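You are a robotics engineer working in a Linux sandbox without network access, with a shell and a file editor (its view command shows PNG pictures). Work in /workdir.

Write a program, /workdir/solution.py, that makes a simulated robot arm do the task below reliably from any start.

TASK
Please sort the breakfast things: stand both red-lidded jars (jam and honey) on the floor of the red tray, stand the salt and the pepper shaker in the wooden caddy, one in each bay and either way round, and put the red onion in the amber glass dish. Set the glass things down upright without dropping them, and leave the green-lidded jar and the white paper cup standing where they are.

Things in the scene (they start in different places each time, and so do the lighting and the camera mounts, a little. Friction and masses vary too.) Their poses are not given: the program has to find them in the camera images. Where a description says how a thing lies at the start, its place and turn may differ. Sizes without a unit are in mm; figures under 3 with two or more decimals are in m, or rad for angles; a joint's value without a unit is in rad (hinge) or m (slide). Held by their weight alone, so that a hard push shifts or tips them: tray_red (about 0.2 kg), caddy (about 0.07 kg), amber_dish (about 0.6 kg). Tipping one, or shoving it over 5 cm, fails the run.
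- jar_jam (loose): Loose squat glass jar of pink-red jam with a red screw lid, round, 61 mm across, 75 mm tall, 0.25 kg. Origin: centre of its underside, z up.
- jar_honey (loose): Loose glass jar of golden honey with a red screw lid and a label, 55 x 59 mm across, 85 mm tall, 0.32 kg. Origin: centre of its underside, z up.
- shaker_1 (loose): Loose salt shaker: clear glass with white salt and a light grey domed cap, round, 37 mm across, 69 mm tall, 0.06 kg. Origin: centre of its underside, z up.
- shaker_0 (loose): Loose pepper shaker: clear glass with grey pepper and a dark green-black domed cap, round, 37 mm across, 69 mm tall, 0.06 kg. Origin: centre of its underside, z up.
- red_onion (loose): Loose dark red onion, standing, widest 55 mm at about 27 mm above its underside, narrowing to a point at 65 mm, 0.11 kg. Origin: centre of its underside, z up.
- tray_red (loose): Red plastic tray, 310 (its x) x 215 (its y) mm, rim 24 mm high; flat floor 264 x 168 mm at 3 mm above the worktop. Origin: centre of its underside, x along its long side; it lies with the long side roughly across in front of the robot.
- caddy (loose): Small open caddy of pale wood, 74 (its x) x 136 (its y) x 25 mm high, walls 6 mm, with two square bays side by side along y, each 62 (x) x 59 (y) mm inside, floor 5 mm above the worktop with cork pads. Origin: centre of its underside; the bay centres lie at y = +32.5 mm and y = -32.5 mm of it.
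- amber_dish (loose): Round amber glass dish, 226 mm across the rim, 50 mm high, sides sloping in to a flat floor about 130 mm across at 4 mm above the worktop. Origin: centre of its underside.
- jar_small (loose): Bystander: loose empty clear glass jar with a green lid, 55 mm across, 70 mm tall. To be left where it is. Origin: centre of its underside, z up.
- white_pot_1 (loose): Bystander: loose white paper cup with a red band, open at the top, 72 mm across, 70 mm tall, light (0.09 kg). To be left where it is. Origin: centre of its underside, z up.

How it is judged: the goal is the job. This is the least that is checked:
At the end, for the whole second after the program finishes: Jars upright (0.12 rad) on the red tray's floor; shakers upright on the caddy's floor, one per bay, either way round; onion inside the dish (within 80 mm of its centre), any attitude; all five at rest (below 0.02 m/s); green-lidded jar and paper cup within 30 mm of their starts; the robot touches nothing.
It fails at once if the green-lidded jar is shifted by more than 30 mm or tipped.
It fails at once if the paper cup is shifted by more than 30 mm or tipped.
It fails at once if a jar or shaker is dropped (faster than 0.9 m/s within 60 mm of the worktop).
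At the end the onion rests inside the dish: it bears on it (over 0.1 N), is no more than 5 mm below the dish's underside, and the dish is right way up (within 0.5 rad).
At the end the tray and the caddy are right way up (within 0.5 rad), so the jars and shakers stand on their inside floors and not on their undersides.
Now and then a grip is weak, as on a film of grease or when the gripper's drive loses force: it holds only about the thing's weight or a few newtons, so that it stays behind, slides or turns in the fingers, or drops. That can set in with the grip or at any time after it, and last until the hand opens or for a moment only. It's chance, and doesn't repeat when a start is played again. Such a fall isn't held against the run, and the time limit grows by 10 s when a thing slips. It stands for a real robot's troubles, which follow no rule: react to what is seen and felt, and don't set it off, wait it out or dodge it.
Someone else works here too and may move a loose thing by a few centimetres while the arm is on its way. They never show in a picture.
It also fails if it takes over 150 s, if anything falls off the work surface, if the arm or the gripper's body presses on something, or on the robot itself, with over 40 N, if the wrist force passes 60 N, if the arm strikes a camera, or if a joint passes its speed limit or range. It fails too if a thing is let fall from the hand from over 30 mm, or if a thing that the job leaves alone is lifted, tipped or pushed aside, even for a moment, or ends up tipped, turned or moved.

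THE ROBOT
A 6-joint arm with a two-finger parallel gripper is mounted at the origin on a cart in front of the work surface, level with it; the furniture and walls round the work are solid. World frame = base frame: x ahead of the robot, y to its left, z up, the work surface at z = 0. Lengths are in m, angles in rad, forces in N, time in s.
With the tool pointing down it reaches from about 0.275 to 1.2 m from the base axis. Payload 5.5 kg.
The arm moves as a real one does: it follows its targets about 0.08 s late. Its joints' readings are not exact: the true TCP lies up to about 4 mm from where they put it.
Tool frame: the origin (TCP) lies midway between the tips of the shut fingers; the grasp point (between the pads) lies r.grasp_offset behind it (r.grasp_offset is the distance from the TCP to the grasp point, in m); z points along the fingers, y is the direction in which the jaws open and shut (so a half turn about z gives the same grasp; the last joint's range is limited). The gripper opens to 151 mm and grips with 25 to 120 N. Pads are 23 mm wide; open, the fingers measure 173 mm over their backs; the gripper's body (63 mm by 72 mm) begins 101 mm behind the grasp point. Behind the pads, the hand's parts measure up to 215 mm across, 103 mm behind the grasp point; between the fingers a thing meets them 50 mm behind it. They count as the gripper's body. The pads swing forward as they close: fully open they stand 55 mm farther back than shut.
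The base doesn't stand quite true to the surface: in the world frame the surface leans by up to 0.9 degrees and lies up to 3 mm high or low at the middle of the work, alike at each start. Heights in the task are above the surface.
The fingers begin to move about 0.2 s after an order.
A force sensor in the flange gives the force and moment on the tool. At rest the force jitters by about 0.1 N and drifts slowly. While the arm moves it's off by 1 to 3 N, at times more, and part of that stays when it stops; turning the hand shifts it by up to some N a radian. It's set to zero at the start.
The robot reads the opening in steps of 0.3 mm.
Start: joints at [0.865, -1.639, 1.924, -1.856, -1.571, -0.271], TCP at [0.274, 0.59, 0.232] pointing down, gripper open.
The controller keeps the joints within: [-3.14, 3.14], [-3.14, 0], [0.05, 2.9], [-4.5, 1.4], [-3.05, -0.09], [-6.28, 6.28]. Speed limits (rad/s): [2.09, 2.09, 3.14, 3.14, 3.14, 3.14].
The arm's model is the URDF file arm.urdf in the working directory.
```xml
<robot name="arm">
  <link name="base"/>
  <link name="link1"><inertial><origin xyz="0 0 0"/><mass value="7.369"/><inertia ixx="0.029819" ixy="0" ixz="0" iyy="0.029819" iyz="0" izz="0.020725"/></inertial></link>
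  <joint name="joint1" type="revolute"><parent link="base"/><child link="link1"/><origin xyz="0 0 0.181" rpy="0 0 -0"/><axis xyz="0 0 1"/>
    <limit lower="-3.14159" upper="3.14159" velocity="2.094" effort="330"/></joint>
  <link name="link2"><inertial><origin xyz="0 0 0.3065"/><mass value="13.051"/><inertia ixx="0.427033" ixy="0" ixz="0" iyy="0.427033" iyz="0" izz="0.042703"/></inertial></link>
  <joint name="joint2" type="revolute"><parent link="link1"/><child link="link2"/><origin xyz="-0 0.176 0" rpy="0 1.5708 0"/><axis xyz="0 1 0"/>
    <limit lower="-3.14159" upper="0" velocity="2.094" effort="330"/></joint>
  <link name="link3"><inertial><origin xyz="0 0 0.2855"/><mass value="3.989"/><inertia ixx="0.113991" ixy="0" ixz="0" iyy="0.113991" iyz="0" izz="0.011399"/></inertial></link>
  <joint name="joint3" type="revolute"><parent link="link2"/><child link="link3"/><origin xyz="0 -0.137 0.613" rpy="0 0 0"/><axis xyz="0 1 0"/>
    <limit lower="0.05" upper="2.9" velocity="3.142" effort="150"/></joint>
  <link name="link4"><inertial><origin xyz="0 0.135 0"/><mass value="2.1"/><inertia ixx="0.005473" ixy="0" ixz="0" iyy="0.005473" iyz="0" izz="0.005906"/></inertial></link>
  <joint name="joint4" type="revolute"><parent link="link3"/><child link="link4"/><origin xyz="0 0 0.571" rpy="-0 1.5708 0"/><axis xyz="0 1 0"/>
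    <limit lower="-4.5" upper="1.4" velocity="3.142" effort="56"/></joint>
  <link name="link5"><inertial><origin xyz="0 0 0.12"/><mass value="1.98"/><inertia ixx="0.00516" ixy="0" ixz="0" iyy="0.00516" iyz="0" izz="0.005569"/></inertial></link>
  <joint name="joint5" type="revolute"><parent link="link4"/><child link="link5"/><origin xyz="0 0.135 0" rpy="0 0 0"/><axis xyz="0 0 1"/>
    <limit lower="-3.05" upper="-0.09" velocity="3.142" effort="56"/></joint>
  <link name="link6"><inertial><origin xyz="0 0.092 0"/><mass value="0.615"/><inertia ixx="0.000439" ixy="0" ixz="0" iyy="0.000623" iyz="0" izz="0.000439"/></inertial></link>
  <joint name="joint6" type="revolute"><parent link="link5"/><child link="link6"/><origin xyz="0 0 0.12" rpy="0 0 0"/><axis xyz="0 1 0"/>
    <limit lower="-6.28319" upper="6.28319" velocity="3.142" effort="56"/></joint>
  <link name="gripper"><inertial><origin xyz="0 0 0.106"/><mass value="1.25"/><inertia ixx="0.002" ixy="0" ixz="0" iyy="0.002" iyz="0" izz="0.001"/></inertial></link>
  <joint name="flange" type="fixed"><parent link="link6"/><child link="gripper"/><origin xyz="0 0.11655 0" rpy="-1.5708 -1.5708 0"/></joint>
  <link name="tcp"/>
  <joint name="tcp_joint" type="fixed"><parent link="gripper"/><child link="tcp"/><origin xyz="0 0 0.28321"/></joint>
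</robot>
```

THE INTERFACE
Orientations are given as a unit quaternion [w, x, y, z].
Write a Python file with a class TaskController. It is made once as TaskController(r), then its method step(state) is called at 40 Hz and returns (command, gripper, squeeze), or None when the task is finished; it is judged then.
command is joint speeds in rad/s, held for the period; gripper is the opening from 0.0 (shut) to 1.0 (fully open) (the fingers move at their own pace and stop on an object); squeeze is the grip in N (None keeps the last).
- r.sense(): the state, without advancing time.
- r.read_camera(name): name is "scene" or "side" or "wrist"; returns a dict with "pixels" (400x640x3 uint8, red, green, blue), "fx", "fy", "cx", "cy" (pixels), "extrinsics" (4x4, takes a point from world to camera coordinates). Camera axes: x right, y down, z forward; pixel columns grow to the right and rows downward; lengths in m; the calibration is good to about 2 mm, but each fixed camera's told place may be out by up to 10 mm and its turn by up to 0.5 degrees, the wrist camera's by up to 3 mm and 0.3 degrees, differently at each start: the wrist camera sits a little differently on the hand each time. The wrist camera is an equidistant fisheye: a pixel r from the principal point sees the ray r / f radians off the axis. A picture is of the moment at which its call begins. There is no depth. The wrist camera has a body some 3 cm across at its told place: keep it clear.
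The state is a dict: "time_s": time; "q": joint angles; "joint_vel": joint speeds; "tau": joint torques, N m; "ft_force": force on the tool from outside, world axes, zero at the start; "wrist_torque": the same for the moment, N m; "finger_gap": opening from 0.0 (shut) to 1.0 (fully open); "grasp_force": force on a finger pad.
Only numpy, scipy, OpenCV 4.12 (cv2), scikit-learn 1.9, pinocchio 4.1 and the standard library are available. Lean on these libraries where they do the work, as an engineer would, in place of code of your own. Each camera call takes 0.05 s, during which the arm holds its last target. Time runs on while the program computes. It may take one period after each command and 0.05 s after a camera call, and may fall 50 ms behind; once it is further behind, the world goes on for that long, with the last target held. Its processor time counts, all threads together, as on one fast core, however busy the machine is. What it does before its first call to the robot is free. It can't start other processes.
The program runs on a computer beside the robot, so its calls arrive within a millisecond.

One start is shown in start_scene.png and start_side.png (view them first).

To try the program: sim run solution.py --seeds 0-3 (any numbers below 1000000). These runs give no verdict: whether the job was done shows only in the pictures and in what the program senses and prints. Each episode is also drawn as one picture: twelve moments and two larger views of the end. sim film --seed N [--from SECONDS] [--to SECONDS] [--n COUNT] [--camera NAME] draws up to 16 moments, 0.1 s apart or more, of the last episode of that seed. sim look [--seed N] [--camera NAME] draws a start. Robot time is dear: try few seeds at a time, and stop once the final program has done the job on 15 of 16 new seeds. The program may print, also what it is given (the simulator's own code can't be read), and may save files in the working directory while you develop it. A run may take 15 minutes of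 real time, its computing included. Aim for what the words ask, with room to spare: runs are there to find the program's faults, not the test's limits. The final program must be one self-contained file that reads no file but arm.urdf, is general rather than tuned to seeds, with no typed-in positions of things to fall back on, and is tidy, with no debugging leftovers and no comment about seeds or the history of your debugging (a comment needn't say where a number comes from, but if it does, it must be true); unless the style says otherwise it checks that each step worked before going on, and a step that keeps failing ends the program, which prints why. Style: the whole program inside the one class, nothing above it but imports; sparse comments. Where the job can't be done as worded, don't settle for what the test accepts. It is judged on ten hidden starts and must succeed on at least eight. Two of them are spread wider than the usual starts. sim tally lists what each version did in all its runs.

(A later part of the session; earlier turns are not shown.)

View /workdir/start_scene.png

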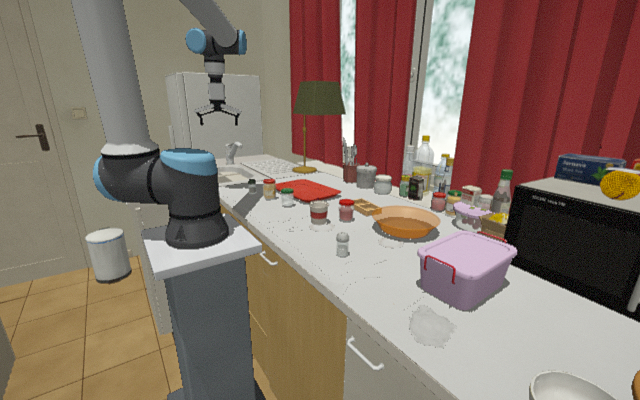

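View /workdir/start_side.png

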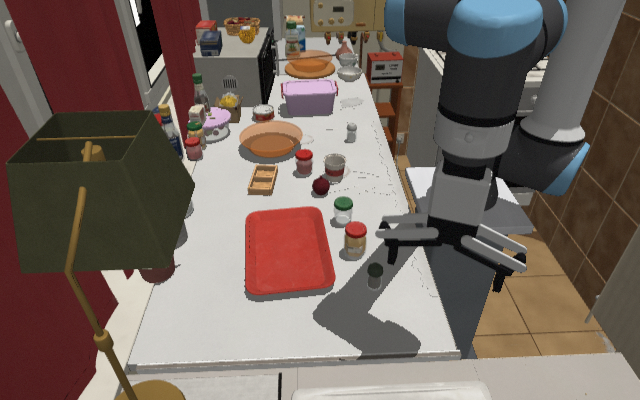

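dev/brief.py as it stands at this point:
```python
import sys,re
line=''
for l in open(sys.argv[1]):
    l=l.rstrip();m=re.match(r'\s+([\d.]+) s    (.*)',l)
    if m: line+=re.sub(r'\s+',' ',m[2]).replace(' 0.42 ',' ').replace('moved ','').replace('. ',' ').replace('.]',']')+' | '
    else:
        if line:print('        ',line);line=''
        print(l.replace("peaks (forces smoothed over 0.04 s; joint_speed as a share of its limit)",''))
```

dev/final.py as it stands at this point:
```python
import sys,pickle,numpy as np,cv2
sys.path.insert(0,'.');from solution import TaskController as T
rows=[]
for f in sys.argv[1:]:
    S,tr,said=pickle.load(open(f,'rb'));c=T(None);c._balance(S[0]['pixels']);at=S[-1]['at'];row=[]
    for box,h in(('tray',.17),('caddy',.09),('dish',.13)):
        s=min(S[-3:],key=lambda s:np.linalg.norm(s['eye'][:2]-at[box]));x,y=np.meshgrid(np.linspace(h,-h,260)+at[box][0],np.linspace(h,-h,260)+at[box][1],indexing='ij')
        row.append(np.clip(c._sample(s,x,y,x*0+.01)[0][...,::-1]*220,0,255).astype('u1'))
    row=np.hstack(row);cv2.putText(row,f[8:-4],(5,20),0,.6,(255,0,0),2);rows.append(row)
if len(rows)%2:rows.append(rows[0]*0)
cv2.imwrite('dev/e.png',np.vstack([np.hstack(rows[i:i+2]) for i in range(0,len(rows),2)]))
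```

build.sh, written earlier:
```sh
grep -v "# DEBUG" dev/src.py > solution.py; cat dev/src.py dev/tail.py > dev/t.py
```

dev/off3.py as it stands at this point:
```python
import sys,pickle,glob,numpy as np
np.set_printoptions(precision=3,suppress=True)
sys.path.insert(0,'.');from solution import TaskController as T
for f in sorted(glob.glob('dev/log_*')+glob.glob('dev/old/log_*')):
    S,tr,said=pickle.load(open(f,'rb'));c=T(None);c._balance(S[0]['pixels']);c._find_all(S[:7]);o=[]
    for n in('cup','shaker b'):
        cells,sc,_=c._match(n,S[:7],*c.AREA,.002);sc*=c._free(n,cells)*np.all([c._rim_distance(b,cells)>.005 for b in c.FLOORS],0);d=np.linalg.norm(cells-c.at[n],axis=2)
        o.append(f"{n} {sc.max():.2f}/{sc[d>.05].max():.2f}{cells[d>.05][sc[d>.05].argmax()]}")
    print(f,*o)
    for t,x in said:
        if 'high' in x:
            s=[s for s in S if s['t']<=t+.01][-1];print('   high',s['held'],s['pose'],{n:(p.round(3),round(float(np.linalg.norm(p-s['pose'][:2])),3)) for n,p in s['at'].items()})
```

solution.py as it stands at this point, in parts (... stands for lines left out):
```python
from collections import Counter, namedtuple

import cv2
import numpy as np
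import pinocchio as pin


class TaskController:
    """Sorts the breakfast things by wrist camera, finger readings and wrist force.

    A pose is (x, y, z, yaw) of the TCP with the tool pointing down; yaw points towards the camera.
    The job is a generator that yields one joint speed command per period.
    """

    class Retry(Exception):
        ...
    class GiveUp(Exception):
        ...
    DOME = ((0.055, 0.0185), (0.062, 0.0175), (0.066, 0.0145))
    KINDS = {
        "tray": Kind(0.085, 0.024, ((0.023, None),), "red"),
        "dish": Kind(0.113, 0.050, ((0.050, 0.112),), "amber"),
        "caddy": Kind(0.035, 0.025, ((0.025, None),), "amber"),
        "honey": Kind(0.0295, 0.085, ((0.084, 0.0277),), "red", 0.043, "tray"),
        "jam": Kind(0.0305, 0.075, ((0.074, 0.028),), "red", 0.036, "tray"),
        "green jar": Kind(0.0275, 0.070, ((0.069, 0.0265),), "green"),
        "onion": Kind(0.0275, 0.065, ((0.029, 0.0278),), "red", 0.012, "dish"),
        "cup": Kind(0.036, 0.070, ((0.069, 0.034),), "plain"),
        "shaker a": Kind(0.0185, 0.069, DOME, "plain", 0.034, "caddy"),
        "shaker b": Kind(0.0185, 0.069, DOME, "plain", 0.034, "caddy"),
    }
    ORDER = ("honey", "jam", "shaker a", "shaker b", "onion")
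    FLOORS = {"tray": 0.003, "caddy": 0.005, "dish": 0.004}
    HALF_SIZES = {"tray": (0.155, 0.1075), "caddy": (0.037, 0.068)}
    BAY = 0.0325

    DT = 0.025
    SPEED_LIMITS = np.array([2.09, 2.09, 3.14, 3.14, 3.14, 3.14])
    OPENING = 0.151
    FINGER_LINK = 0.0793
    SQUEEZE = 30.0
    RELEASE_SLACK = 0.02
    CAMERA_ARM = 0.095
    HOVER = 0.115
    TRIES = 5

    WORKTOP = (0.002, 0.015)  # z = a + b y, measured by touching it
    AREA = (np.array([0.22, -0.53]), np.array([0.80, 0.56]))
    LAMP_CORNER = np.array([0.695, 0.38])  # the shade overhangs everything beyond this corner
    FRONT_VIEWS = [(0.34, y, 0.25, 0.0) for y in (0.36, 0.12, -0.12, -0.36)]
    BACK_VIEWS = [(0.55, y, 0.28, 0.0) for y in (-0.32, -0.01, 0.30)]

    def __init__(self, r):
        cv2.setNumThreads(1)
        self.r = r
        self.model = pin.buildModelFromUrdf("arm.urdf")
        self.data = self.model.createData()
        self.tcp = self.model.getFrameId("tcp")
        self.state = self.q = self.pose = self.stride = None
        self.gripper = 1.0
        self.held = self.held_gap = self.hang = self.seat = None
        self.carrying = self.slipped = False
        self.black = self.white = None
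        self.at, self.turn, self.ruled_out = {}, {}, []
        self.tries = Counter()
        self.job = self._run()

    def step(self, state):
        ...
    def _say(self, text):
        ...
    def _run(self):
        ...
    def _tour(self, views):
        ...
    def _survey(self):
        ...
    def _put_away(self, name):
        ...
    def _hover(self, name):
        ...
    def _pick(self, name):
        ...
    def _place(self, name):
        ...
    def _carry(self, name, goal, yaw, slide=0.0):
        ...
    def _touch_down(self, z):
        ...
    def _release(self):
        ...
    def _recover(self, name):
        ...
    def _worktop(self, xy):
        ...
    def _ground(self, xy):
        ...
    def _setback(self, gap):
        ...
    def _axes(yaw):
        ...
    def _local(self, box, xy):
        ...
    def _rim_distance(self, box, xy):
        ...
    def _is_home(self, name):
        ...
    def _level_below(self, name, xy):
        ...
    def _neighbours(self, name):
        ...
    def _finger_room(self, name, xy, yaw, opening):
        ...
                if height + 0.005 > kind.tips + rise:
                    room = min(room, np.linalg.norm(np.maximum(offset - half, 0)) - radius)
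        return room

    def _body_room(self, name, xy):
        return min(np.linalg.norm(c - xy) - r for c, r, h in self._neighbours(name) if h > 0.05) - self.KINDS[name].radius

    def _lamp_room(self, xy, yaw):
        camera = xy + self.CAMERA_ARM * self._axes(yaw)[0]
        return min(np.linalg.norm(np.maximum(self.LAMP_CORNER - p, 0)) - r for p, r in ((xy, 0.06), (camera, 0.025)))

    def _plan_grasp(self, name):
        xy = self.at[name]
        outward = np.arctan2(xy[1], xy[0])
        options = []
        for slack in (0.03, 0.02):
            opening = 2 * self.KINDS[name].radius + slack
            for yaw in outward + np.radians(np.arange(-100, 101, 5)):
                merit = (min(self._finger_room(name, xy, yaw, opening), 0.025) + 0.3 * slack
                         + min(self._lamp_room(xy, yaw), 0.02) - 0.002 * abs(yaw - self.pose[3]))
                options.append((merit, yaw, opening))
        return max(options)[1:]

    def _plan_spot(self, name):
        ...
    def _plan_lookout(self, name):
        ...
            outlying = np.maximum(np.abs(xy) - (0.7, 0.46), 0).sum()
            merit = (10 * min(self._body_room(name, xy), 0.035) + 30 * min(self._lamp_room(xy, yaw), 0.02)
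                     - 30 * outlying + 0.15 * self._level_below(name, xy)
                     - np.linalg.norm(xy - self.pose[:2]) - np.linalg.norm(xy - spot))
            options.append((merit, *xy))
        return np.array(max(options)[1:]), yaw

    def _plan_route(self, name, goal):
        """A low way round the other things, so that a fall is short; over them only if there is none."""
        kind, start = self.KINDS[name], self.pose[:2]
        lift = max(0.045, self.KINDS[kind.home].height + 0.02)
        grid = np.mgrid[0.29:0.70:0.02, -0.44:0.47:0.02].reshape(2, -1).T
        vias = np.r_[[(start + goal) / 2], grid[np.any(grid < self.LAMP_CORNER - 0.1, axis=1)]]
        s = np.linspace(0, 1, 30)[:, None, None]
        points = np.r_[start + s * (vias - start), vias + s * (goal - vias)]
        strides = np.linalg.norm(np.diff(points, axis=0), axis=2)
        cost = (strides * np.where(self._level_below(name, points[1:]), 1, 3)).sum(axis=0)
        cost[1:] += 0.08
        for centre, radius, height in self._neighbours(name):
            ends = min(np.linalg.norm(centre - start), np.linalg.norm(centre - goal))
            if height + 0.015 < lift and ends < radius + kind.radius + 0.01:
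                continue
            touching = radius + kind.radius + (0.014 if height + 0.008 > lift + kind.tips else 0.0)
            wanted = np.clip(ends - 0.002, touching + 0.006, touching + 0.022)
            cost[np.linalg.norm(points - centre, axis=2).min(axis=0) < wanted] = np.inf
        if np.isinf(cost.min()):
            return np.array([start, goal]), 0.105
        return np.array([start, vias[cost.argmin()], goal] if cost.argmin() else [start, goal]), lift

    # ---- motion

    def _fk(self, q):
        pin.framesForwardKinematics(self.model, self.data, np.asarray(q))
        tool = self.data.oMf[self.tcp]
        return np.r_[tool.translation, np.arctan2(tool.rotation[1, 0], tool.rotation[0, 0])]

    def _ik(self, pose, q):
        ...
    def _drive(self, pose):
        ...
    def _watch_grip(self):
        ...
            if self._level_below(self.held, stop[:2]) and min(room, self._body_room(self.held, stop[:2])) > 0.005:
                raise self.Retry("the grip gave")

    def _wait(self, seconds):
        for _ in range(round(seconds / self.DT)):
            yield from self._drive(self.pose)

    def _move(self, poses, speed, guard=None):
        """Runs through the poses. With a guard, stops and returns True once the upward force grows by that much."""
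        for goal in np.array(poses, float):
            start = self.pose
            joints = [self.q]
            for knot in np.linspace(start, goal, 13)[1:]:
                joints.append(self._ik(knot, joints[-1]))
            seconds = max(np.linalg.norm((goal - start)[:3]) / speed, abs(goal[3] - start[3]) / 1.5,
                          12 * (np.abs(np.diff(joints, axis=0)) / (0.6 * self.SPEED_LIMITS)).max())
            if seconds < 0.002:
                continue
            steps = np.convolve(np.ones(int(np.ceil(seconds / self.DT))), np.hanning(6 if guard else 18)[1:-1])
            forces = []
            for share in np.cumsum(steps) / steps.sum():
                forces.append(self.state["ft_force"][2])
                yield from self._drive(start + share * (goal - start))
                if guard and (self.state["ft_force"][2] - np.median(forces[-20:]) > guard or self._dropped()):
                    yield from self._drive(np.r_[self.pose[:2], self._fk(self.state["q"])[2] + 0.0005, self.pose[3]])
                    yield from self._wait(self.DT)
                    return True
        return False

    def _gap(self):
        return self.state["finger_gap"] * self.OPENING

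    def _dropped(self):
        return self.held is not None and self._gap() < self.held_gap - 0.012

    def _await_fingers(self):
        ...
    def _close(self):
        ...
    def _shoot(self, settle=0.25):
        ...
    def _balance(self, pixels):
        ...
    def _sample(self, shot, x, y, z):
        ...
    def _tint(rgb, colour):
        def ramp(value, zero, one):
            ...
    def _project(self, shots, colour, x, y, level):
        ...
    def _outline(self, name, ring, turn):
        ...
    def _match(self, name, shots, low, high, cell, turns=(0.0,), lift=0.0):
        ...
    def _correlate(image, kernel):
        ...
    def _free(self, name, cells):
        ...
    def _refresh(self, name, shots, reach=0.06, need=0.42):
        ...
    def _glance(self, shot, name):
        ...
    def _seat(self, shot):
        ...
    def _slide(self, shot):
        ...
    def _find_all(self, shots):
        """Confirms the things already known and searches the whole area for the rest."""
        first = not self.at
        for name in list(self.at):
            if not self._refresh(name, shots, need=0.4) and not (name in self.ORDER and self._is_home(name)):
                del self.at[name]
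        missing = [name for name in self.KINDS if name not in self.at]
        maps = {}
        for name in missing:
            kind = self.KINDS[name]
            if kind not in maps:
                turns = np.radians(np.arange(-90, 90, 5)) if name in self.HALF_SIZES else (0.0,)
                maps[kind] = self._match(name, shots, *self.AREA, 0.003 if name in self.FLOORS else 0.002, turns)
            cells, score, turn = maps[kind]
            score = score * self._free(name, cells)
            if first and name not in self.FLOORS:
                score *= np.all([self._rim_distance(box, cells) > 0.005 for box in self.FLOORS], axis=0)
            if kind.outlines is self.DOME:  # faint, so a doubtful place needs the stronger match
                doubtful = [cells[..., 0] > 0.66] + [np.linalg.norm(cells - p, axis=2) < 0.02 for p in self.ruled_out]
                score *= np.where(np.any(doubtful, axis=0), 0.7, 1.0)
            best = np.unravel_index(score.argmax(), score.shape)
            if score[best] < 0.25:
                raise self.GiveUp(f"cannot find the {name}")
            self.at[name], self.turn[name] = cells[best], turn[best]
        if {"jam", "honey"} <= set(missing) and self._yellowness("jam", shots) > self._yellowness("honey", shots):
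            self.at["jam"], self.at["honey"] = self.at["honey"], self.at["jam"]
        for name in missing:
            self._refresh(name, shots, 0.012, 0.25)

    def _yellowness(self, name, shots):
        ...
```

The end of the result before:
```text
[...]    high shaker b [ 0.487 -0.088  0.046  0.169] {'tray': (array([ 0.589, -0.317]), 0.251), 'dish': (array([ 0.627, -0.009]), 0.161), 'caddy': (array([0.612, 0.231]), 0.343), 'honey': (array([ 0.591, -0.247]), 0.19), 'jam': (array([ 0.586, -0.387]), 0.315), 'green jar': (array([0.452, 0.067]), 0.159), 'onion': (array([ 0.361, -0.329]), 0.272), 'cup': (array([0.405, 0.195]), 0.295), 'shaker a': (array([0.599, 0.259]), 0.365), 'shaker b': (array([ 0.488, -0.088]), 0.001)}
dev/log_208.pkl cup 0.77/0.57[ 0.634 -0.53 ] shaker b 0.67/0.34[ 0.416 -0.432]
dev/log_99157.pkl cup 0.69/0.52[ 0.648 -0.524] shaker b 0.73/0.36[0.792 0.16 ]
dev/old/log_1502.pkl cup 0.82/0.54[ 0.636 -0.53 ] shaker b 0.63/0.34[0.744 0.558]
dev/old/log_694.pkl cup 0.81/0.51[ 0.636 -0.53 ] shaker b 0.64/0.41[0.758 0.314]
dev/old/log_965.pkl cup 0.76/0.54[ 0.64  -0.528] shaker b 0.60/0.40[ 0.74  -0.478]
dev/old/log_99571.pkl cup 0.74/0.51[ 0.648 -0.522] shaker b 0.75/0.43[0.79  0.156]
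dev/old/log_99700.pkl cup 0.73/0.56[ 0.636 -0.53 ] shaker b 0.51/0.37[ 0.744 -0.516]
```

```bash
cd /workdir; python3 - <<'E'
s=open('dev/src.py').read()
s=s.replace('import pinocchio as pin\n','import pinocchio as pin\nfrom scipy.sparse.csgraph import dijkstra\nfrom sklearn.neighbors import radius_neighbors_graph\n')
a=s.index('    def _plan_route(');b=s.index('    # ---- motion')
s=s[:a]+'''    def _route_room(self, name, points, lift):
        """Sideways clearance of the carried thing and of the fingers that hold it."""
        kind = self.KINDS[name]
        return np.min([np.linalg.norm(points - centre, axis=1) - radius - kind.radius
                       - (0.014 if height + 0.008 > lift + kind.tips else 0.0)
                       for centre, radius, height in self._neighbours(name) if height + 0.015 > lift], axis=0)

    def _plan_route(self, name, goal):
        """A low way round the other things, so that a fall is short; a higher one where there is no gap."""
        start = self.pose[:2]
        lift = max(0.045, self.KINDS[self.KINDS[name].home].height + 0.02)
        grid = self.grid
        cost = (np.where(self._level_below(name, grid), 1.0, 3.0)
                + 10 * np.clip(1 - self._route_room(name, grid, lift) / 0.03, 0, 2) ** 2
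                + 100 * (np.linalg.norm(np.maximum(self.LAMP_CORNER - grid, 0), axis=1) < 0.08)
                + 100 * (np.linalg.norm(grid, axis=1) < 0.3))
        first, last = (np.linalg.norm(grid - p, axis=1).argmin() for p in (start, goal))
        onward = dijkstra(self.links.multiply(cost).tocsr(), indices=last, return_predecessors=True)[1]
        nodes = [first]
        while nodes[-1] != last:
            nodes.append(onward[nodes[-1]])
        route = np.vstack([start, grid[nodes[1:-1]], goal])
        for _ in range(3):
            route[1:-1] = (route[:-2] + 2 * route[1:-1] + route[2:]) / 4
        self._say(f"  route {len(route)} {self._route_room(name, route, lift).min():.3f}")  # DEBUG
        return route, lift if self._route_room(name, route, lift).min() > 0.006 else 0.105

'''+s[b:]
s=s.replace('''        self.tries = Counter()
''','''        self.tries = Counter()
        self.grid = np.mgrid[0.26:0.76:0.01, -0.48:0.5:0.01].reshape(2, -1).T
        self.links = radius_neighbors_graph(self.grid, 0.023, mode="distance")
''')
a=s.index('    def _move(');b=s.index('    def _gap(')
s=s[:a]+'''    def _move(self, poses, speed, guard=None):
        """Runs through the poses. With a guard, stops and returns True once the upward force grows by that much."""
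        knots = np.linspace(self.pose, poses[0], 13) if len(poses) == 1 else np.vstack([self.pose, poses])
        joints = [self.q]
        for knot in knots[1:]:
            joints.append(self._ik(knot, joints[-1]))
        legs = np.diff(knots, axis=0)
        seconds = np.max([np.linalg.norm(legs[:, :3], axis=1) / speed, np.abs(legs[:, 3]) / 1.5,
                          np.abs(np.diff(joints, axis=0) / (0.6 * self.SPEED_LIMITS)).max(axis=1)], axis=0)
        clock = np.r_[0, np.cumsum(seconds)]
        if clock[-1] < 0.002:
            return False
        pace = np.convolve(np.ones(int(np.ceil(clock[-1] / self.DT))), np.hanning(6 if guard else 18)[1:-1])
        forces = []
        for moment in clock[-1] * np.cumsum(pace) / pace.sum():
            forces.append(self.state["ft_force"][2])
            yield from self._drive(np.array([np.interp(moment, clock, column) for column in knots.T]))
            if guard and (self.state["ft_force"][2] - np.median(forces[-20:]) > guard or self._dropped()):
                yield from self._drive(np.r_[self.pose[:2], self._fk(self.state["q"])[2] + 0.0005, self.pose[3]])
                yield from self._wait(self.DT)
                return True
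        return False

'''+s[b:]
s=s.replace('''            if kind.outlines is self.DOME:  # faint, so a doubtful place needs the stronger match
                doubtful = [cells[..., 0] > 0.66] + [np.linalg.norm(cells - p, axis=2) < 0.02 for p in self.ruled_out]
''','''            if kind.colour == "plain":  # told by shape alone, so clutter and past misses count for less
                doubtful = [np.any(np.abs(cells) > (0.66, 0.48), axis=2)]
                doubtful += [np.linalg.norm(cells - place, axis=2) < 0.02 for place in self.ruled_out]
''')
open('dev/src.py','w').write(s)
E
sh dev/build.sh; cat > dev/off4.py <<'E'
import sys,pickle,glob,numpy as np,cv2,time
sys.path.insert(0,'.');from solution import TaskController as T
ims=[];P=lambda p:(int((.55-p[1])*550),int((.85-p[0])*550))
for f in sorted(glob.glob('dev/log_*')+glob.glob('dev/old/log_*')):
    S,tr,said=pickle.load(open(f,'rb'));c=T(None)
    if len(S)<9:continue
    c.at,c.turn=dict(S[7]['at']),dict(S[7]['turn']);im=np.full((360,600,3),255,'u1')
    for n,p in c.at.items():
        if n in c.HALF_SIZES: cv2.polylines(im,[np.array([P(p+np.array(s)*c.HALF_SIZES[n]@c._axes(c.turn[n])) for s in((1,1),(1,-1),(-1,-1),(-1,1))])],True,(0,0,0))
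        else: cv2.circle(im,P(p),int(c.KINDS[n].radius*550),(0,0,0));cv2.putText(im,n[0]+n[-1],P(p),0,.4,(0,0,0))
    cv2.rectangle(im,P(c.LAMP_CORNER),(0,0),(0,128,0))
    o=[]
    for n,col in zip(c.ORDER,[(0,160,255),(0,0,255),(0,160,0),(160,160,0),(160,0,160)]):
        c.pose=np.r_[c.at[n],.05,0];c.pose[3]=c._plan_grasp(n)[0];t=time.process_time()
        for k in range(2):
            g,yaw=(c._plan_lookout,c._plan_spot)[k](n);r,l=c._plan_route(n,g);o.append((l,round(float(c._route_room(n,r,.045 if n!='onion' else .07).min()),3)));cv2.polylines(im,[np.array([P(p) for p in r])],False,col,1+2*(l>.1));c.pose=np.r_[g,.1,yaw]
        c.at[n]=g;cv2.circle(im,P(g),int(c.KINDS[n].radius*550),col);cv2.circle(im,P(g+.095*c._axes(yaw)[0]),3,col,-1)
    print(f,o,round(time.process_time()-t,3));ims.append(im)
while len(ims)%3:ims.append(ims[0]*0)
cv2.imwrite('dev/z.png',np.vstack([np.hstack(ims[i:i+3]) for i in range(0,len(ims),3)]))
E
python3 dev/off4.py
```

View /workdir/dev/z.png

```text
dev/log_1533.pkl [(0.045, 0.031), (0.045, 0.118), (0.045, 0.02), (0.045, 0.066), (0.045, 0.032), (0.045, 0.123), (0.045, 0.054), (0.045, 0.027), (0.07, 0.029), (0.07, 0.107)] 0.011
dev/log_195.pkl [(0.045, 0.029), (0.045, 0.1), (0.045, 0.029), (0.045, 0.066), (0.045, 0.026), (0.045, 0.085), (0.045, 0.018), (0.045, 0.028), (0.07, 0.088), (0.07, 0.136)] 0.012
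dev/log_208.pkl [(0.045, 0.066), (0.045, 0.12), (0.045, 0.027), (0.045, 0.066), (0.045, 0.025), (0.045, 0.034), (0.045, 0.054), (0.045, 0.023), (0.07, 0.264), (0.07, 0.264)] 0.011
dev/log_99157.pkl [(0.045, 0.029), (0.045, 0.121), (0.045, 0.027), (0.045, 0.066), (0.045, 0.023), (0.045, 0.096), (0.045, 0.027), (0.045, 0.028), (0.07, 0.026), (0.07, 0.192)] 0.012
dev/old/log_1502.pkl [(0.045, 0.021), (0.045, 0.133), (0.045, 0.027), (0.045, 0.066), (0.045, 0.027), (0.045, 0.091), (0.045, 0.089), (0.045, 0.027), (0.07, 0.237), (0.07, 0.237)] 0.012
dev/old/log_965.pkl [(0.045, 0.041), (0.045, 0.127), (0.045, 0.034), (0.045, 0.068), (0.045, 0.024), (0.045, 0.116), (0.045, 0.028), (0.045, 0.025), (0.07, 0.067), (0.07, 0.138)] 0.011
dev/old/log_99571.pkl [(0.045, 0.033), (0.045, 0.125), (0.045, 0.028), (0.045, 0.066), (0.045, 0.026), (0.045, 0.107), (0.045, 0.026), (0.045, 0.028), (0.07, 0.03), (0.07, 0.227)] 0.011
dev/old/log_99700.pkl [(0.045, 0.023), (0.045, 0.116), (0.045, 0.04), (0.045, 0.066), (0.045, 0.051), (0.045, 0.061), (0.045, 0.018), (0.045, 0.025), (0.07, 0.049), (0.07, 0.189)] 0.011
```

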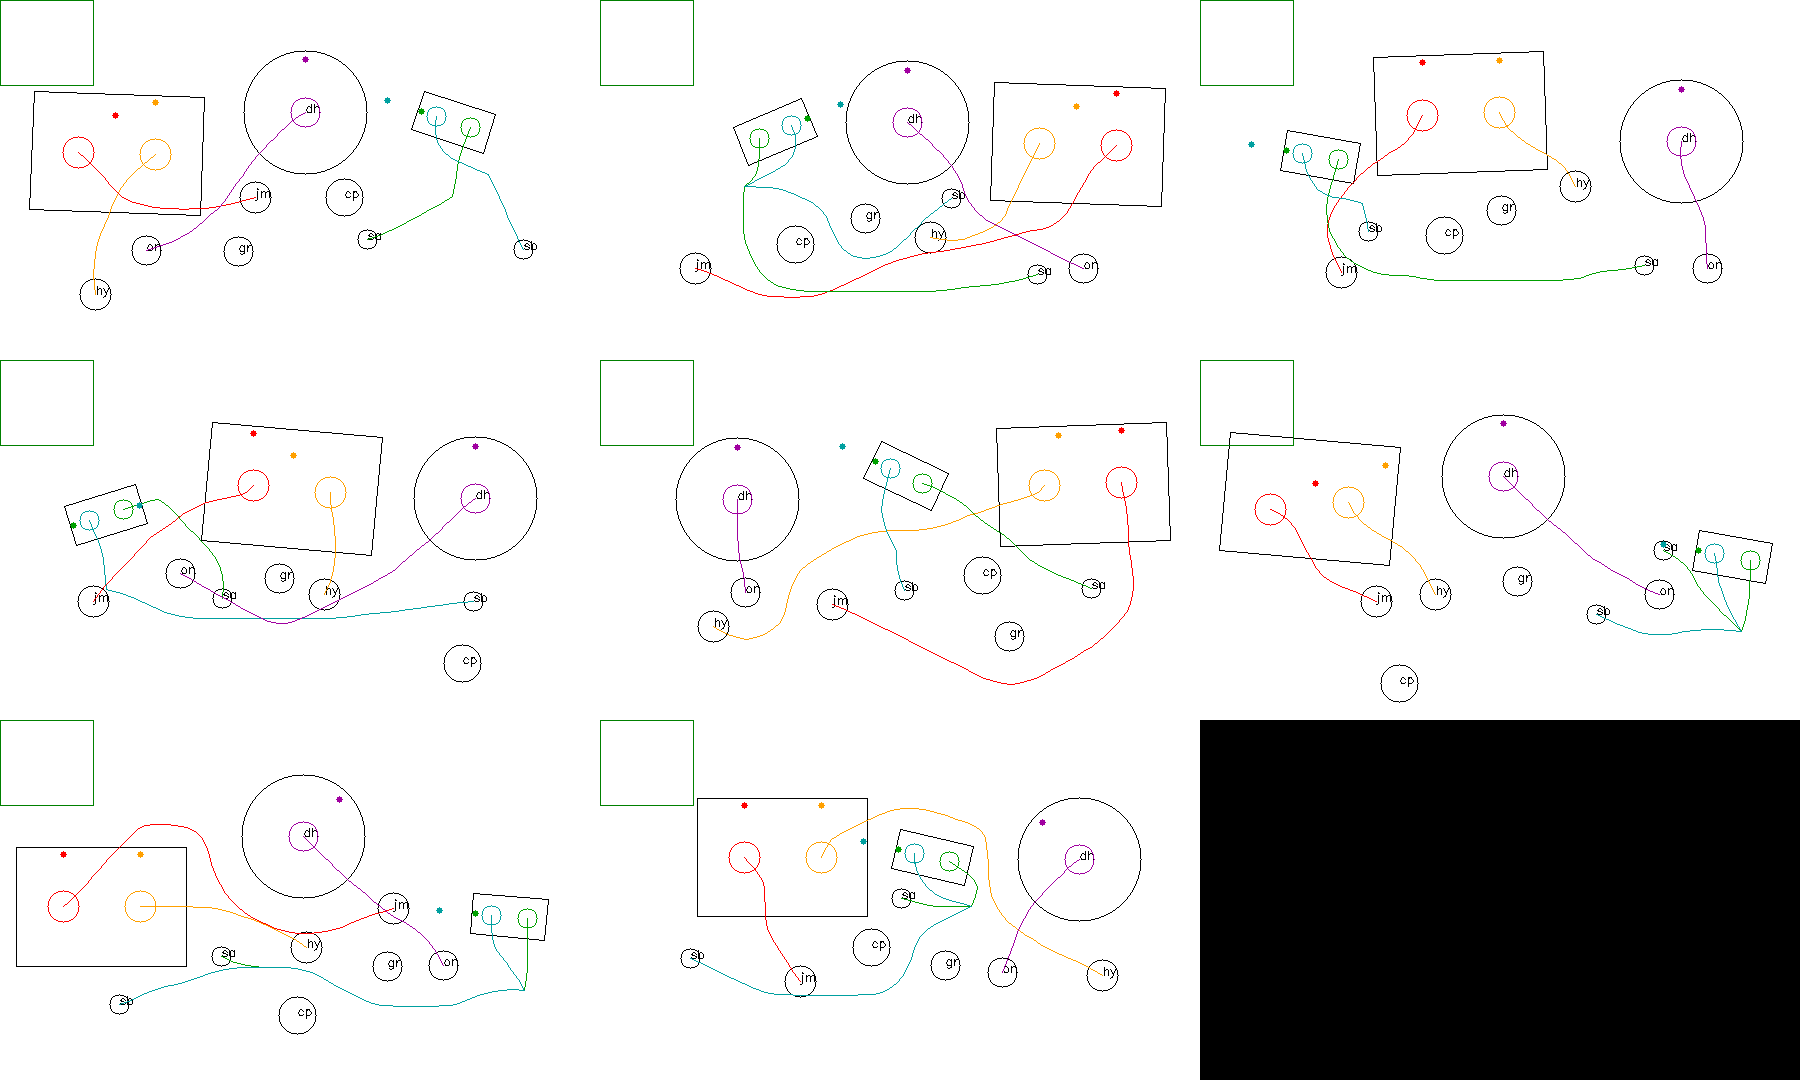

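```bash
cd /workdir; python3 - <<'E'
s=open('dev/src.py').read()
s=s.replace('ORDER = ("honey", "jam",','ORDER = ("jam", "honey",')
s=s.replace('''        cost = (np.where(self._level_below(name, grid), 1.0, 3.0)
                + 10 * np.clip(1 - self._route_room(name, grid, lift) / 0.03, 0, 2) ** 2
''','''        cost = (np.where(self._level_below(name, grid), 1.0, 2.5)
                + np.interp(self._route_room(name, grid, lift), (-0.02, 0.0, 0.015, 0.03, 0.06), (40, 15, 4, 1, 0))
''').replace('0.26:0.76:0.01','0.28:0.73:0.01')
s=s.replace('''    def _lamp_room(self, xy, yaw):
        camera = xy + self.CAMERA_ARM * self._axes(yaw)[0]
        return min(np.linalg.norm(np.maximum(self.LAMP_CORNER - p, 0)) - r for p, r in ((xy, 0.06), (camera, 0.025)))
''','''    def _wrist_room(self, xy, yaw):
        """Clearance of the wrist and its camera from the lamp and from what stands along the back wall."""
        camera = xy + self.CAMERA_ARM * self._axes(yaw)[0]
        return min(min(np.linalg.norm(np.maximum(self.LAMP_CORNER - p, 0)), self.BACK - p[0]) - radius
                   for p, radius in ((xy, 0.06), (camera, 0.025)))
''').replace('_lamp_room','_wrist_room').replace('    FRONT_VIEWS =','    BACK = 0.83\n    FRONT_VIEWS =')
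open('dev/src.py','w').write(s)
E
sh dev/build.sh; python3 dev/off4.py; mv dev/log_* dev/old; sim run dev/t.py --seeds 30-35 > dev/out.txt; python3 dev/brief.py dev/out.txt; python3 dev/final.py dev/log_*
```

View /workdir/dev/e.png

```text
dev/log_1533.pkl [(0.045, 0.036), (0.045, 0.117), (0.045, 0.061), (0.045, 0.08), (0.045, 0.032), (0.045, 0.123), (0.045, 0.054), (0.045, 0.028), (0.07, 0.052), (0.07, 0.107)] 0.011
dev/log_195.pkl [(0.045, 0.039), (0.045, 0.099), (0.045, 0.032), (0.045, 0.08), (0.045, 0.039), (0.045, 0.085), (0.045, 0.028), (0.045, 0.028), (0.07, 0.096), (0.07, 0.136)] 0.011
dev/log_208.pkl [(0.045, 0.041), (0.045, 0.157), (0.045, 0.066), (0.045, 0.08), (0.045, 0.034), (0.045, 0.034), (0.045, 0.054), (0.045, 0.028), (0.07, 0.264), (0.07, 0.264)] 0.01
dev/log_99157.pkl [(0.045, 0.049), (0.045, 0.117), (0.045, 0.029), (0.045, 0.08), (0.045, 0.04), (0.045, 0.096), (0.045, 0.056), (0.045, 0.028), (0.07, 0.058), (0.07, 0.192)] 0.011
dev/old/log_1502.pkl [(0.045, 0.049), (0.045, 0.132), (0.045, 0.029), (0.045, 0.08), (0.045, 0.038), (0.045, 0.091), (0.045, 0.089), (0.045, 0.028), (0.07, 0.237), (0.07, 0.237)] 0.011
dev/old/log_965.pkl [(0.045, 0.034), (0.045, 0.142), (0.045, 0.065), (0.045, 0.082), (0.045, 0.033), (0.045, 0.116), (0.045, 0.057), (0.045, 0.028), (0.07, 0.067), (0.07, 0.138)] 0.011
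dev/old/log_99571.pkl [(0.105, -0.011), (0.045, 0.124), (0.045, 0.033), (0.045, 0.08), (0.045, 0.044), (0.045, 0.107), (0.045, 0.044), (0.045, 0.028), (0.07, 0.047), (0.07, 0.227)] 0.011
dev/old/log_99700.pkl [(0.045, 0.063), (0.045, 0.115), (0.045, 0.051), (0.045, 0.08), (0.045, 0.051), (0.045, 0.071), (0.045, 0.034), (0.045, 0.028), (0.07, 0.049), (0.07, 0.189)] 0.011
seed 30: ran (91.87 s, 2.59 s of it while the program computed)
  : {'wrist_N': 16.57, 'joint_speed': 0.59}
  printed:
         find tray 0.98 / 0.57 at [ 0.613 -0.278] -1.57 | find dish 0.96 / 0.12 at [0.592 0.307] 0.00 | find caddy 0.72 / 0.29 at [0.661 0.01 ] 0.17 | find honey 0.92 / 0.86 at [0.4 0.378] 0.00 | find jam 0.91 / 0.29 at [ 0.306 -0.388] 0.00 | find green jar 0.87 / 0.12 at [ 0.41 -0.106] 0.00 | find onion 0.94 / 0.10 at [0.344 0.268] 0.00 | find cup 0.79 / 0.38 at [0.44 0.04] 0.00 | find shaker a 0.76 / 0.59 at [ -0.224] 0.00 | find shaker b 0.59 / 0.35 at [0.532 0.082] 0.00 | yellow 0.005 | yellow 0.033 | see jam 1 0.95 [2 0] | room 0.082 yaw -0.03 | see jam 1 0.93 [1 0] | 
      16.4 s  jam: the grip gave
         see jam 1 0.95 [ 0 -2] | see jam 1 0.95 [-0 0] | room 0.080 yaw -0.03 | see jam 1 0.93 [1 0] | route 17 0.081 | see tray 1 0.94 [ 0 -0] | route 2 0.179 | touched at 1.0 | see jam 1 0.82 [-1 -1] | 
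      30.4 s  jam is in the tray
         see honey 1 0.94 [2 1] | room 0.030 yaw 0.15 | see honey 1 0.89 [-0 -0] | route 64 0.024 | see tray 1 0.94 [0 2] | route 2 0.078 | touched at 0.7 | see honey 1 0.74 [-1 -2] | 
      47.6 s  honey is in the tray
         see shaker a 1 0.73 [ 1 -2] | room 0.027 yaw 0.64 | see shaker a 1 0.76 [ 1 -1] | route 17 0.030 | see caddy 1 0.78 [-0 -0] | route 6 0.053 | touched at 1.0 | see shaker a 1 0.70 [-0 -0] | 
      59.7 s  shaker a is in the caddy
         see shaker b 1 0.80 [2 0] | room 0.025 yaw 1.03 | see shaker b 1 0.75 [-0 1] | route 10 0.047 | see caddy 1 0.63 [-0 -0] | route 9 0.028 | touched at 1.0 | see shaker b 1 0.83 [-0 1] | 
      71.5 s  shaker b is in the caddy
         see onion 1 0.98 [ 3 -1] | room 0.064 yaw 1.71 | see onion 1 0.92 [1 1] | route 13 0.166 | see dish 1 0.89 [4 0] | route 2 0.228 | touched at 1.2 | see onion 1 0.98 [1 0] | 
      85.7 s  onion is in the dish
         see tray 3 0.98 [ 0 -2] | see caddy 3 0.47 [-0 -0] | see dish 3 0.96 [-2 0] | see jam 3 0.77 [-2 -1] | see honey 3 0.71 [-2 -0] | see shaker a 3 0.68 [-3 0] | see shaker b 3 0.73 [-3 -2] | see onion 3 0.90 [-3 0] | 
      90.2 s  all five things are in place
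    log dev/log_99261.pkl
seed 31: ran (96.7 s, 2.5 s of it while the program computed)
  : {'wrist_N': 10.97, 'joint_speed': 0.59}; upsets: ['jar_jam was moved 18 mm at 12.4 s']
  printed:
         find tray 0.98 / 0.56 at [ 0.604 -0.317] -1.57 | find dish 0.96 / 0.22 at [ 0.64 -0.02] 0.00 | find caddy 0.74 / 0.22 at [0.637 0.268] 0.44 | find honey 0.90 / 0.85 at [0.408 0.17 ] 0.00 | find jam 0.91 / 0.22 at [ 0.414 -0.244] 0.00 | find green jar 0.86 / 0.09 at [0.446 0.084] 0.00 | find onion 0.92 / 0.07 at [ 0.44 -0.064] 0.00 | find cup 0.76 / 0.35 at [ 0.34 -0.316] 0.00 | find shaker a 0.82 / 0.59 at [0.418 0.328] 0.00 | find shaker b 0.59 / 0.31 at [0.47 0.006] 0.00 | yellow 0.000 | yellow 0.038 | see jam 1 0.87 [ 3 18] | see jam 1 0.85 [0 0] | room 0.034 yaw 0.12 | see jam 1 0.85 [-1 1] | route 10 0.056 | see tray 1 0.95 [ 0 -2] | route 2 0.083 | touched at 1.0 | see jam 1 0.78 [-2 -5] | 
      24.4 s  jam is in the tray
         see honey 1 0.89 [-1 1] | room 0.025 yaw -0.48 | see honey 1 0.85 [1 1] | 
      29.0 s  honey: the grip gave
         see honey 1 0.89 [-2 -5] | see honey 1 0.88 [-0 -0] | room 0.026 yaw -0.48 | see honey 1 0.86 [-0 1] | 
      34.7 s  honey: the grip gave
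         see honey 1 0.88 [-3 -5] | see honey 1 0.88 [-0 -0] | room 0.027 yaw -0.49 | see honey 1 0.84 [1 1] | route 42 0.030 | see tray 1 0.96 [-2 2] | route 2 0.075 | touched at 1.3 | see honey 1 0.79 [-2 -3] | 
      50.4 s  honey is in the tray
         see shaker a 1 0.85 [-2 2] | room 0.154 yaw -0.56 | see shaker a 1 0.81 [1 1] | route 7 0.190 | see caddy 1 0.81 [-6 4] | route 7 0.191 | touched at 1.0 | see shaker a 1 0.74 [-5 -4] | 
      63.4 s  shaker a is in the caddy
         see shaker b 1 0.71 [-4 4] | room 0.020 yaw -1.73 | see shaker b 1 0.61 [-0 1] | route 26 0.028 | see caddy 1 0.62 [ 2 -2] | route 9 0.031 | touched at 1.2 | see shaker b 1 0.76 [-5 -3] | 
      76.8 s  shaker b is in the caddy
         see onion 1 0.99 [-2 2] | room 0.026 yaw -0.67 | see onion 1 0.91 [-0 1] | route 12 0.071 | see dish 1 0.90 [0 2] | route 2 0.160 | touched at 1.4 | see onion 1 0.98 [-4 -4] | 
      90.8 s  onion is in the dish
         see tray 3 0.98 [ 0 -2] | see caddy 3 0.53 [ 4 -2] | see dish 3 0.96 [ 0 -2] | see jam 3 0.78 [-0 -3] | see honey 3 0.65 [-1 -2] | see shaker a 3 0.82 [ 4 -2] | see shaker b 3 0.75 [ 4 -2] | see onion 3 0.89 [ 3 -2] | 
      95.0 s  all five things are in place
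    log dev/log_98048.pkl
seed 32: ran (97.63 s, 2.48 s of it while the program computed)
  : {'wrist_N': 18.47, 'joint_speed': 0.59}
  printed:
         find tray 0.96 / 0.52 at [0.661 0.196] 1.48 | find dish 0.97 / 0.21 at [ 0.601 -0.32 ] 0.00 | find caddy 0.68 / 0.25 at [ 0.574 -0.098] 0.09 | find honey 0.87 / 0.86 at [0.342 0.276] 0.00 | find jam 0.74 / 0.31 at [ 0.41 -0.252] 0.00 | find green jar 0.90 / 0.11 at [ 0.36 -0.16] 0.00 | find onion 0.92 / 0.07 at [ 0.418 -0.1 ] 0.00 | find cup 0.84 / at [ 0.338 -0.312] 0.00 | find shaker a 0.82 / 0.79 at [0.392 0.164] 0.00 | find shaker b 0.79 / 0.37 at [0.394 0.394] 0.00 | yellow 0.047 | yellow 0.010 | see jam 1 0.94 [-0 -0] | room 0.029 yaw -0.02 | see jam 1 0.92 [-2 1] | route 17 0.064 | see tray 1 0.95 [ 0 -0] | route 2 0.241 | touched at 1.2 | see jam 1 0.80 [-2 -2] | 
      23.3 s  jam is in the tray
         see honey 1 0.92 [2 1] | room 0.021 yaw 1.19 | see honey 1 0.88 [1 1] | route 30 0.024 | see tray 1 0.86 [ 2 -0] | route 2 0.079 | touched at 1.1 | see honey 1 0.70 [ 0 -0] | 
      37.5 s  honey is in the tray
         see shaker a 1 0.73 [1 1] | room 0.169 yaw 1.27 | see shaker a 1 0.71 [-0 -1] | route 22 0.027 | see caddy 1 0.75 [-4 2] | route 7 0.027 | touched at 0.9 | see shaker a 1 0.66 [1 2] | 
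      50.4 s  shaker a is in the caddy
         see shaker b 1 0.84 [-0 1] | room 0.197 yaw 1.57 | see shaker b 1 0.81 [-0 2] | route 32 0.034 | see caddy 1 0.63 [ 2 -2] | route 14 0.022 | touched at 0.6 | see shaker b 1 0.69 [-0 2] | 
      65.7 s  shaker b is in the caddy
         see onion 1 0.98 [1 0] | room 0.026 yaw 1.25 | see onion 1 0.91 [ 1 -1] | 
      69.7 s  onion: the grip gave
         see onion 1 0.97 [1 0] | see onion 1 0.97 [-0 0] | room 0.027 yaw 1.25 | see onion 1 0.91 [-0 0] | 
      76.2 s  onion: the grip gave
         see onion 1 0.97 [-3 1] | see onion 1 0.98 [-1 0] | room 0.027 yaw 1.25 | see onion 1 0.92 [1 0] | route 21 0.026 | see dish 1 0.86 [4 2] | route 2 0.148 | touched at 1.4 | see onion 1 0.99 [ 1 -0] | 
      91.7 s  onion is in the dish
         see tray 3 0.97 [ 0 -0] | see caddy 3 0.42 [ 2 -0] | see dish 3 0.96 [-4 -2] | see jam 3 0.77 [-1 -2] | see honey 3 0.74 [-2 -2] | see shaker a 3 0.67 [-4 -2] | see shaker b 3 0.68 [-1 -3] | see onion 3 0.92 [-3 -0] | 
      96.0 s  all five things are in place
    log dev/log_1612.pkl
seed 33: ran (89.93 s, 2.45 s of it while the program computed)
  : {'wrist_N': 9.85, 'joint_speed': 0.6}; upsets: ['jar_jam was moved 18 mm at 12.9 s']
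  printed:
         find tray 0.97 / 0.59 at [ 0.583 -0.302] 1.48 | find dish 0.95 / 0.21 at [ 0.64 -0.008] 0.00 | find caddy 0.69 / 0.25 at [0.574 0.412] -0.44 | find honey 0.88 / 0.88 at [ 0.45 -0.076] 0.00 | find jam 0.92 / 0.43 at [ 0.3 -0.382] 0.00 | find green jar 0.86 / 0.10 at [0.474 0.008] 0.00 | find onion 0.94 / 0.07 at [ 0.388 -0.324] 0.00 | find cup 0.73 / 0.32 at [0.312 0.256] 0.00 | find shaker a 0.78 / 0.70 at [0.462 0.244] 0.00 | find shaker b 0.70 / 0.32 at [0.412 0.106] 0.00 | yellow 0.003 | yellow 0.051 | see jam 1 0.96 [21 4] | see jam 1 0.96 [-0 1] | room 0.028 yaw 0.18 | see jam 1 0.93 [ 1 -1] | route 20 0.028 | see tray 1 0.94 [2 2] | route 2 0.140 | touched at 1.1 | see jam 1 0.84 [-0 -2] | 
      25.5 s  jam is in the tray
         see honey 1 0.95 [4 4] | room 0.025 yaw 0.70 | see honey 1 0.92 [-0 0] | route 16 0.025 | see tray 1 0.92 [0 2] | route 2 0.079 | touched at 1.2 | see honey 1 0.68 [2 0] | 
      37.6 s  honey is in the tray
         see shaker a 1 0.84 [-0 3] | room 0.057 yaw 0.75 | see shaker a 1 0.80 [-0 2] | 
      42.4 s  shaker a: poor grip: 37 mm, 2 N
         see shaker a 1 0.85 [ 2 -3] | see shaker a 1 0.83 [-0 0] | room 0.059 yaw 0.75 | see shaker a 1 0.81 [-0 0] | route 8 0.098 | see caddy 1 0.78 [0 6] | route 5 0.171 | touched at 1.1 | see shaker a 1 0.73 [ 1 -1] | 
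      54.8 s  shaker a is in the caddy
         see shaker b 1 0.84 [1 3] | room 0.025 yaw 1.12 | see shaker b 1 0.80 [-1 2] | route 14 0.052 | see caddy 1 0.74 [-2 0] | route 12 0.027 | touched at 1.3 | see shaker b 1 0.82 [ 2 -0] | 
      67.8 s  shaker b is in the caddy
         see onion 1 0.98 [1 3] | room 0.038 yaw 1.05 | see onion 1 0.93 [ 1 -0] | route 26 0.055 | see dish 1 0.88 [2 2] | route 2 0.113 | touched at 1.0 | see onion 1 0.99 [ 1 -1] | 
      84.0 s  onion is in the dish
         see tray 3 0.99 [-2 -2] | see caddy 3 0.50 [ 4 -6] | see dish 3 0.96 [ 0 -2] | see jam 3 0.71 [-3 -1] | see honey 3 0.65 [-4 -5] | see shaker a 3 0.65 [-0 -4] | see shaker b 3 0.66 [-1 -6] | see onion 3 0.88 [-1 -3] | 
      88.3 s  all five things are in place
    log dev/log_1586.pkl
seed 34: ran (91.55 s, 2.45 s of it while the program computed)
  : {'wrist_N': 12.1, 'joint_speed': 0.59}
  printed:
         find tray 0.97 / 0.46 at [0.556 0.355] -1.57 | find dish 0.96 / 0.20 at [ 0.592 -0.311] 0.00 | find caddy 0.78 / 0.22 at [0.646 0.046] 0.17 | find honey 0.90 / 0.87 at [ 0.418 -0.258] 0.00 | find jam 0.79 / 0.19 at [0.54 0.074] 0.00 | find green jar 0.93 / 0.12 at [ 0.302 -0.254] 0.00 | find onion 0.94 / 0.08 at [0.466 0.134] 0.00 | find cup 0.68 / 0.34 at [0.296 0.308] 0.00 | find shaker a 0.77 / 0.73 at [ 0.424 -0.002] 0.00 | find shaker b 0.73 / 0.41 at [0.39 0.184] 0.00 | yellow 0.034 | yellow 0.006 | see jam 1 0.95 [ 1 -1] | room 0.053 yaw -0.03 | see jam 1 0.92 [-1 0] | route 45 0.040 | see tray 1 0.94 [0 0] | route 2 0.122 | touched at 1.1 | see jam 1 0.90 [-1 -2] | 
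      26.4 s  jam is in the tray
         see honey 1 0.93 [2 0] | room 0.031 yaw -0.04 | see honey 1 0.88 [-0 0] | route 31 0.027 | see tray 1 0.96 [0 2] | route 2 0.080 | touched at 1.5 | see honey 1 0.68 [-1 -1] | 
      39.4 s  honey is in the tray
         see shaker a 1 0.82 [-0 5] | room 0.048 yaw -0.79 | see shaker a 1 0.76 [-0 1] | route 6 0.038 | see caddy 1 0.84 [2 4] | route 10 0.038 | touched at 1.1 | see shaker a 1 0.81 [-1 -1] | 
      51.9 s  shaker a is in the caddy
         see shaker b 1 0.80 [1 5] | room 0.026 yaw -1.22 | see shaker b 1 0.76 [-0 1] | route 20 0.036 | see caddy 1 0.60 [-0 0] | route 11 0.029 | touched at 0.9 | see shaker b 1 0.83 [-1 0] | 
      64.7 s  shaker b is in the caddy
         see onion 1 0.97 [2 4] | room 0.055 yaw -1.38 | see onion 1 0.91 [-0 2] | 
      68.9 s  onion: the grip gave
         see onion 1 0.98 [-2 0] | see onion 1 0.98 [-0 -0] | room 0.051 yaw -1.37 | see onion 1 0.92 [1 2] | route 24 0.088 | see dish 1 0.89 [2 4] | route 2 0.243 | touched at 1.4 | see onion 1 0.99 [-1 1] | 
      85.6 s  onion is in the dish
         see tray 3 0.97 [ 0 -2] | see caddy 3 0.44 [-2 -4] | see dish 3 0.96 [-2 -4] | see jam 3 0.73 [-1 -1] | see honey 3 0.58 [ 1 -5] | see shaker a 3 0.76 [-1 -7] | see shaker b 3 0.76 [-2 -4] | see onion 3 0.92 [-2 -4] | 
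      89.9 s  all five things are in place
    log dev/log_99585.pkl
seed 35: ran (86.88 s, 2.42 s of it while the program computed)
  : {'wrist_N': 10.05, 'joint_speed': 0.59}; upsets: ['jar_jam was moved 22 mm at 4.1 s']
  printed:
         find tray 0.96 / 0.52 at [ 0.547 -0.335] -1.48 | find dish 0.96 / 0.20 at [0.592 0.307] 0.00 | find caddy 0.71 / 0.20 at [0.559 0.031] -0.35 | find honey 0.87 / 0.46 at [0.468 0.152] 0.00 | find jam 0.48 / 0.14 at [ 0.36 -0.308] 0.00 | find green jar 0.85 / 0.15 at [0.402 0.068] 0.00 | find onion 0.93 / 0.10 at [ 0.462 -0.078] 0.00 | find cup 0.72 / 0.37 at [ 0.272 -0.322] 0.00 | find shaker a 0.79 / 0.66 at [0.334 0.352] 0.00 | find shaker b 0.66 / 0.30 at [0.474 0.058] 0.00 | yellow 0.002 | yellow 0.039 | see jam 1 0.96 [ 1 -1] | room 0.033 yaw -0.01 | see jam 1 0.93 [2 0] | route 12 0.024 | see tray 1 0.95 [ 2 -2] | route 2 0.145 | touched at 1.0 | see jam 1 0.79 [-1 -2] | 
      23.8 s  jam is in the tray
         see honey 1 0.91 [ 4 -0] | room 0.027 yaw 0.84 | see honey 1 0.89 [ 2 -0] | route 49 0.045 | see tray 1 0.94 [ 2 -2] | route 2 0.081 | touched at 1.4 | see honey 1 0.68 [ 1 -2] | 
      38.9 s  honey is in the tray
         see shaker a 1 0.73 [3 1] | room 0.105 yaw 0.81 | see shaker a 1 0.67 [ 1 -0] | route 33 0.047 | see caddy 1 0.80 [ 8 -2] | route 10 0.066 | touched at 0.6 | see shaker a 1 0.70 [ 1 -1] | 
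      54.6 s  shaker a is in the caddy
         see shaker b 1 0.75 [3 0] | room 0.025 yaw -0.05 | see shaker b 1 0.63 [-0 0] | route 14 0.030 | see caddy 1 0.74 [0 0] | route 6 0.028 | touched at 1.0 | see shaker b 1 0.62 [ 0 -3] | 
      66.7 s  shaker b is in the caddy
         see onion 1 0.96 [ 5 -1] | room 0.056 yaw 1.23 | see onion 1 0.93 [-0 0] | route 23 0.032 | see dish 1 0.88 [6 0] | route 2 0.203 | touched at 1.4 | see onion 1 0.98 [ 1 -1] | 
      80.9 s  onion is in the dish
         see tray 3 0.96 [-2 4] | see caddy 3 0.48 [-6 2] | see dish 3 0.96 [-4 0] | see jam 3 0.77 [-2 0] | see honey 3 0.63 [-3 2] | see shaker a 3 0.66 [-3 0] | see shaker b 3 0.71 [-2 1] | see onion 3 0.91 [-5 0] | 
      85.2 s  all five things are in place
    log dev/log_99184.pkl
seed 30 drawn, picture: /workdir/pics/film_21_30.png
seed 31 drawn, picture: /workdir/pics/film_21_31.png
seed 32 drawn, picture: /workdir/pics/film_21_32.png
seed 33 drawn, picture: /workdir/pics/film_21_33.png
seed 34 drawn, picture: /workdir/pics/film_21_34.png
seed 35 drawn, picture: /workdir/pics/film_21_35.png
6 run
```

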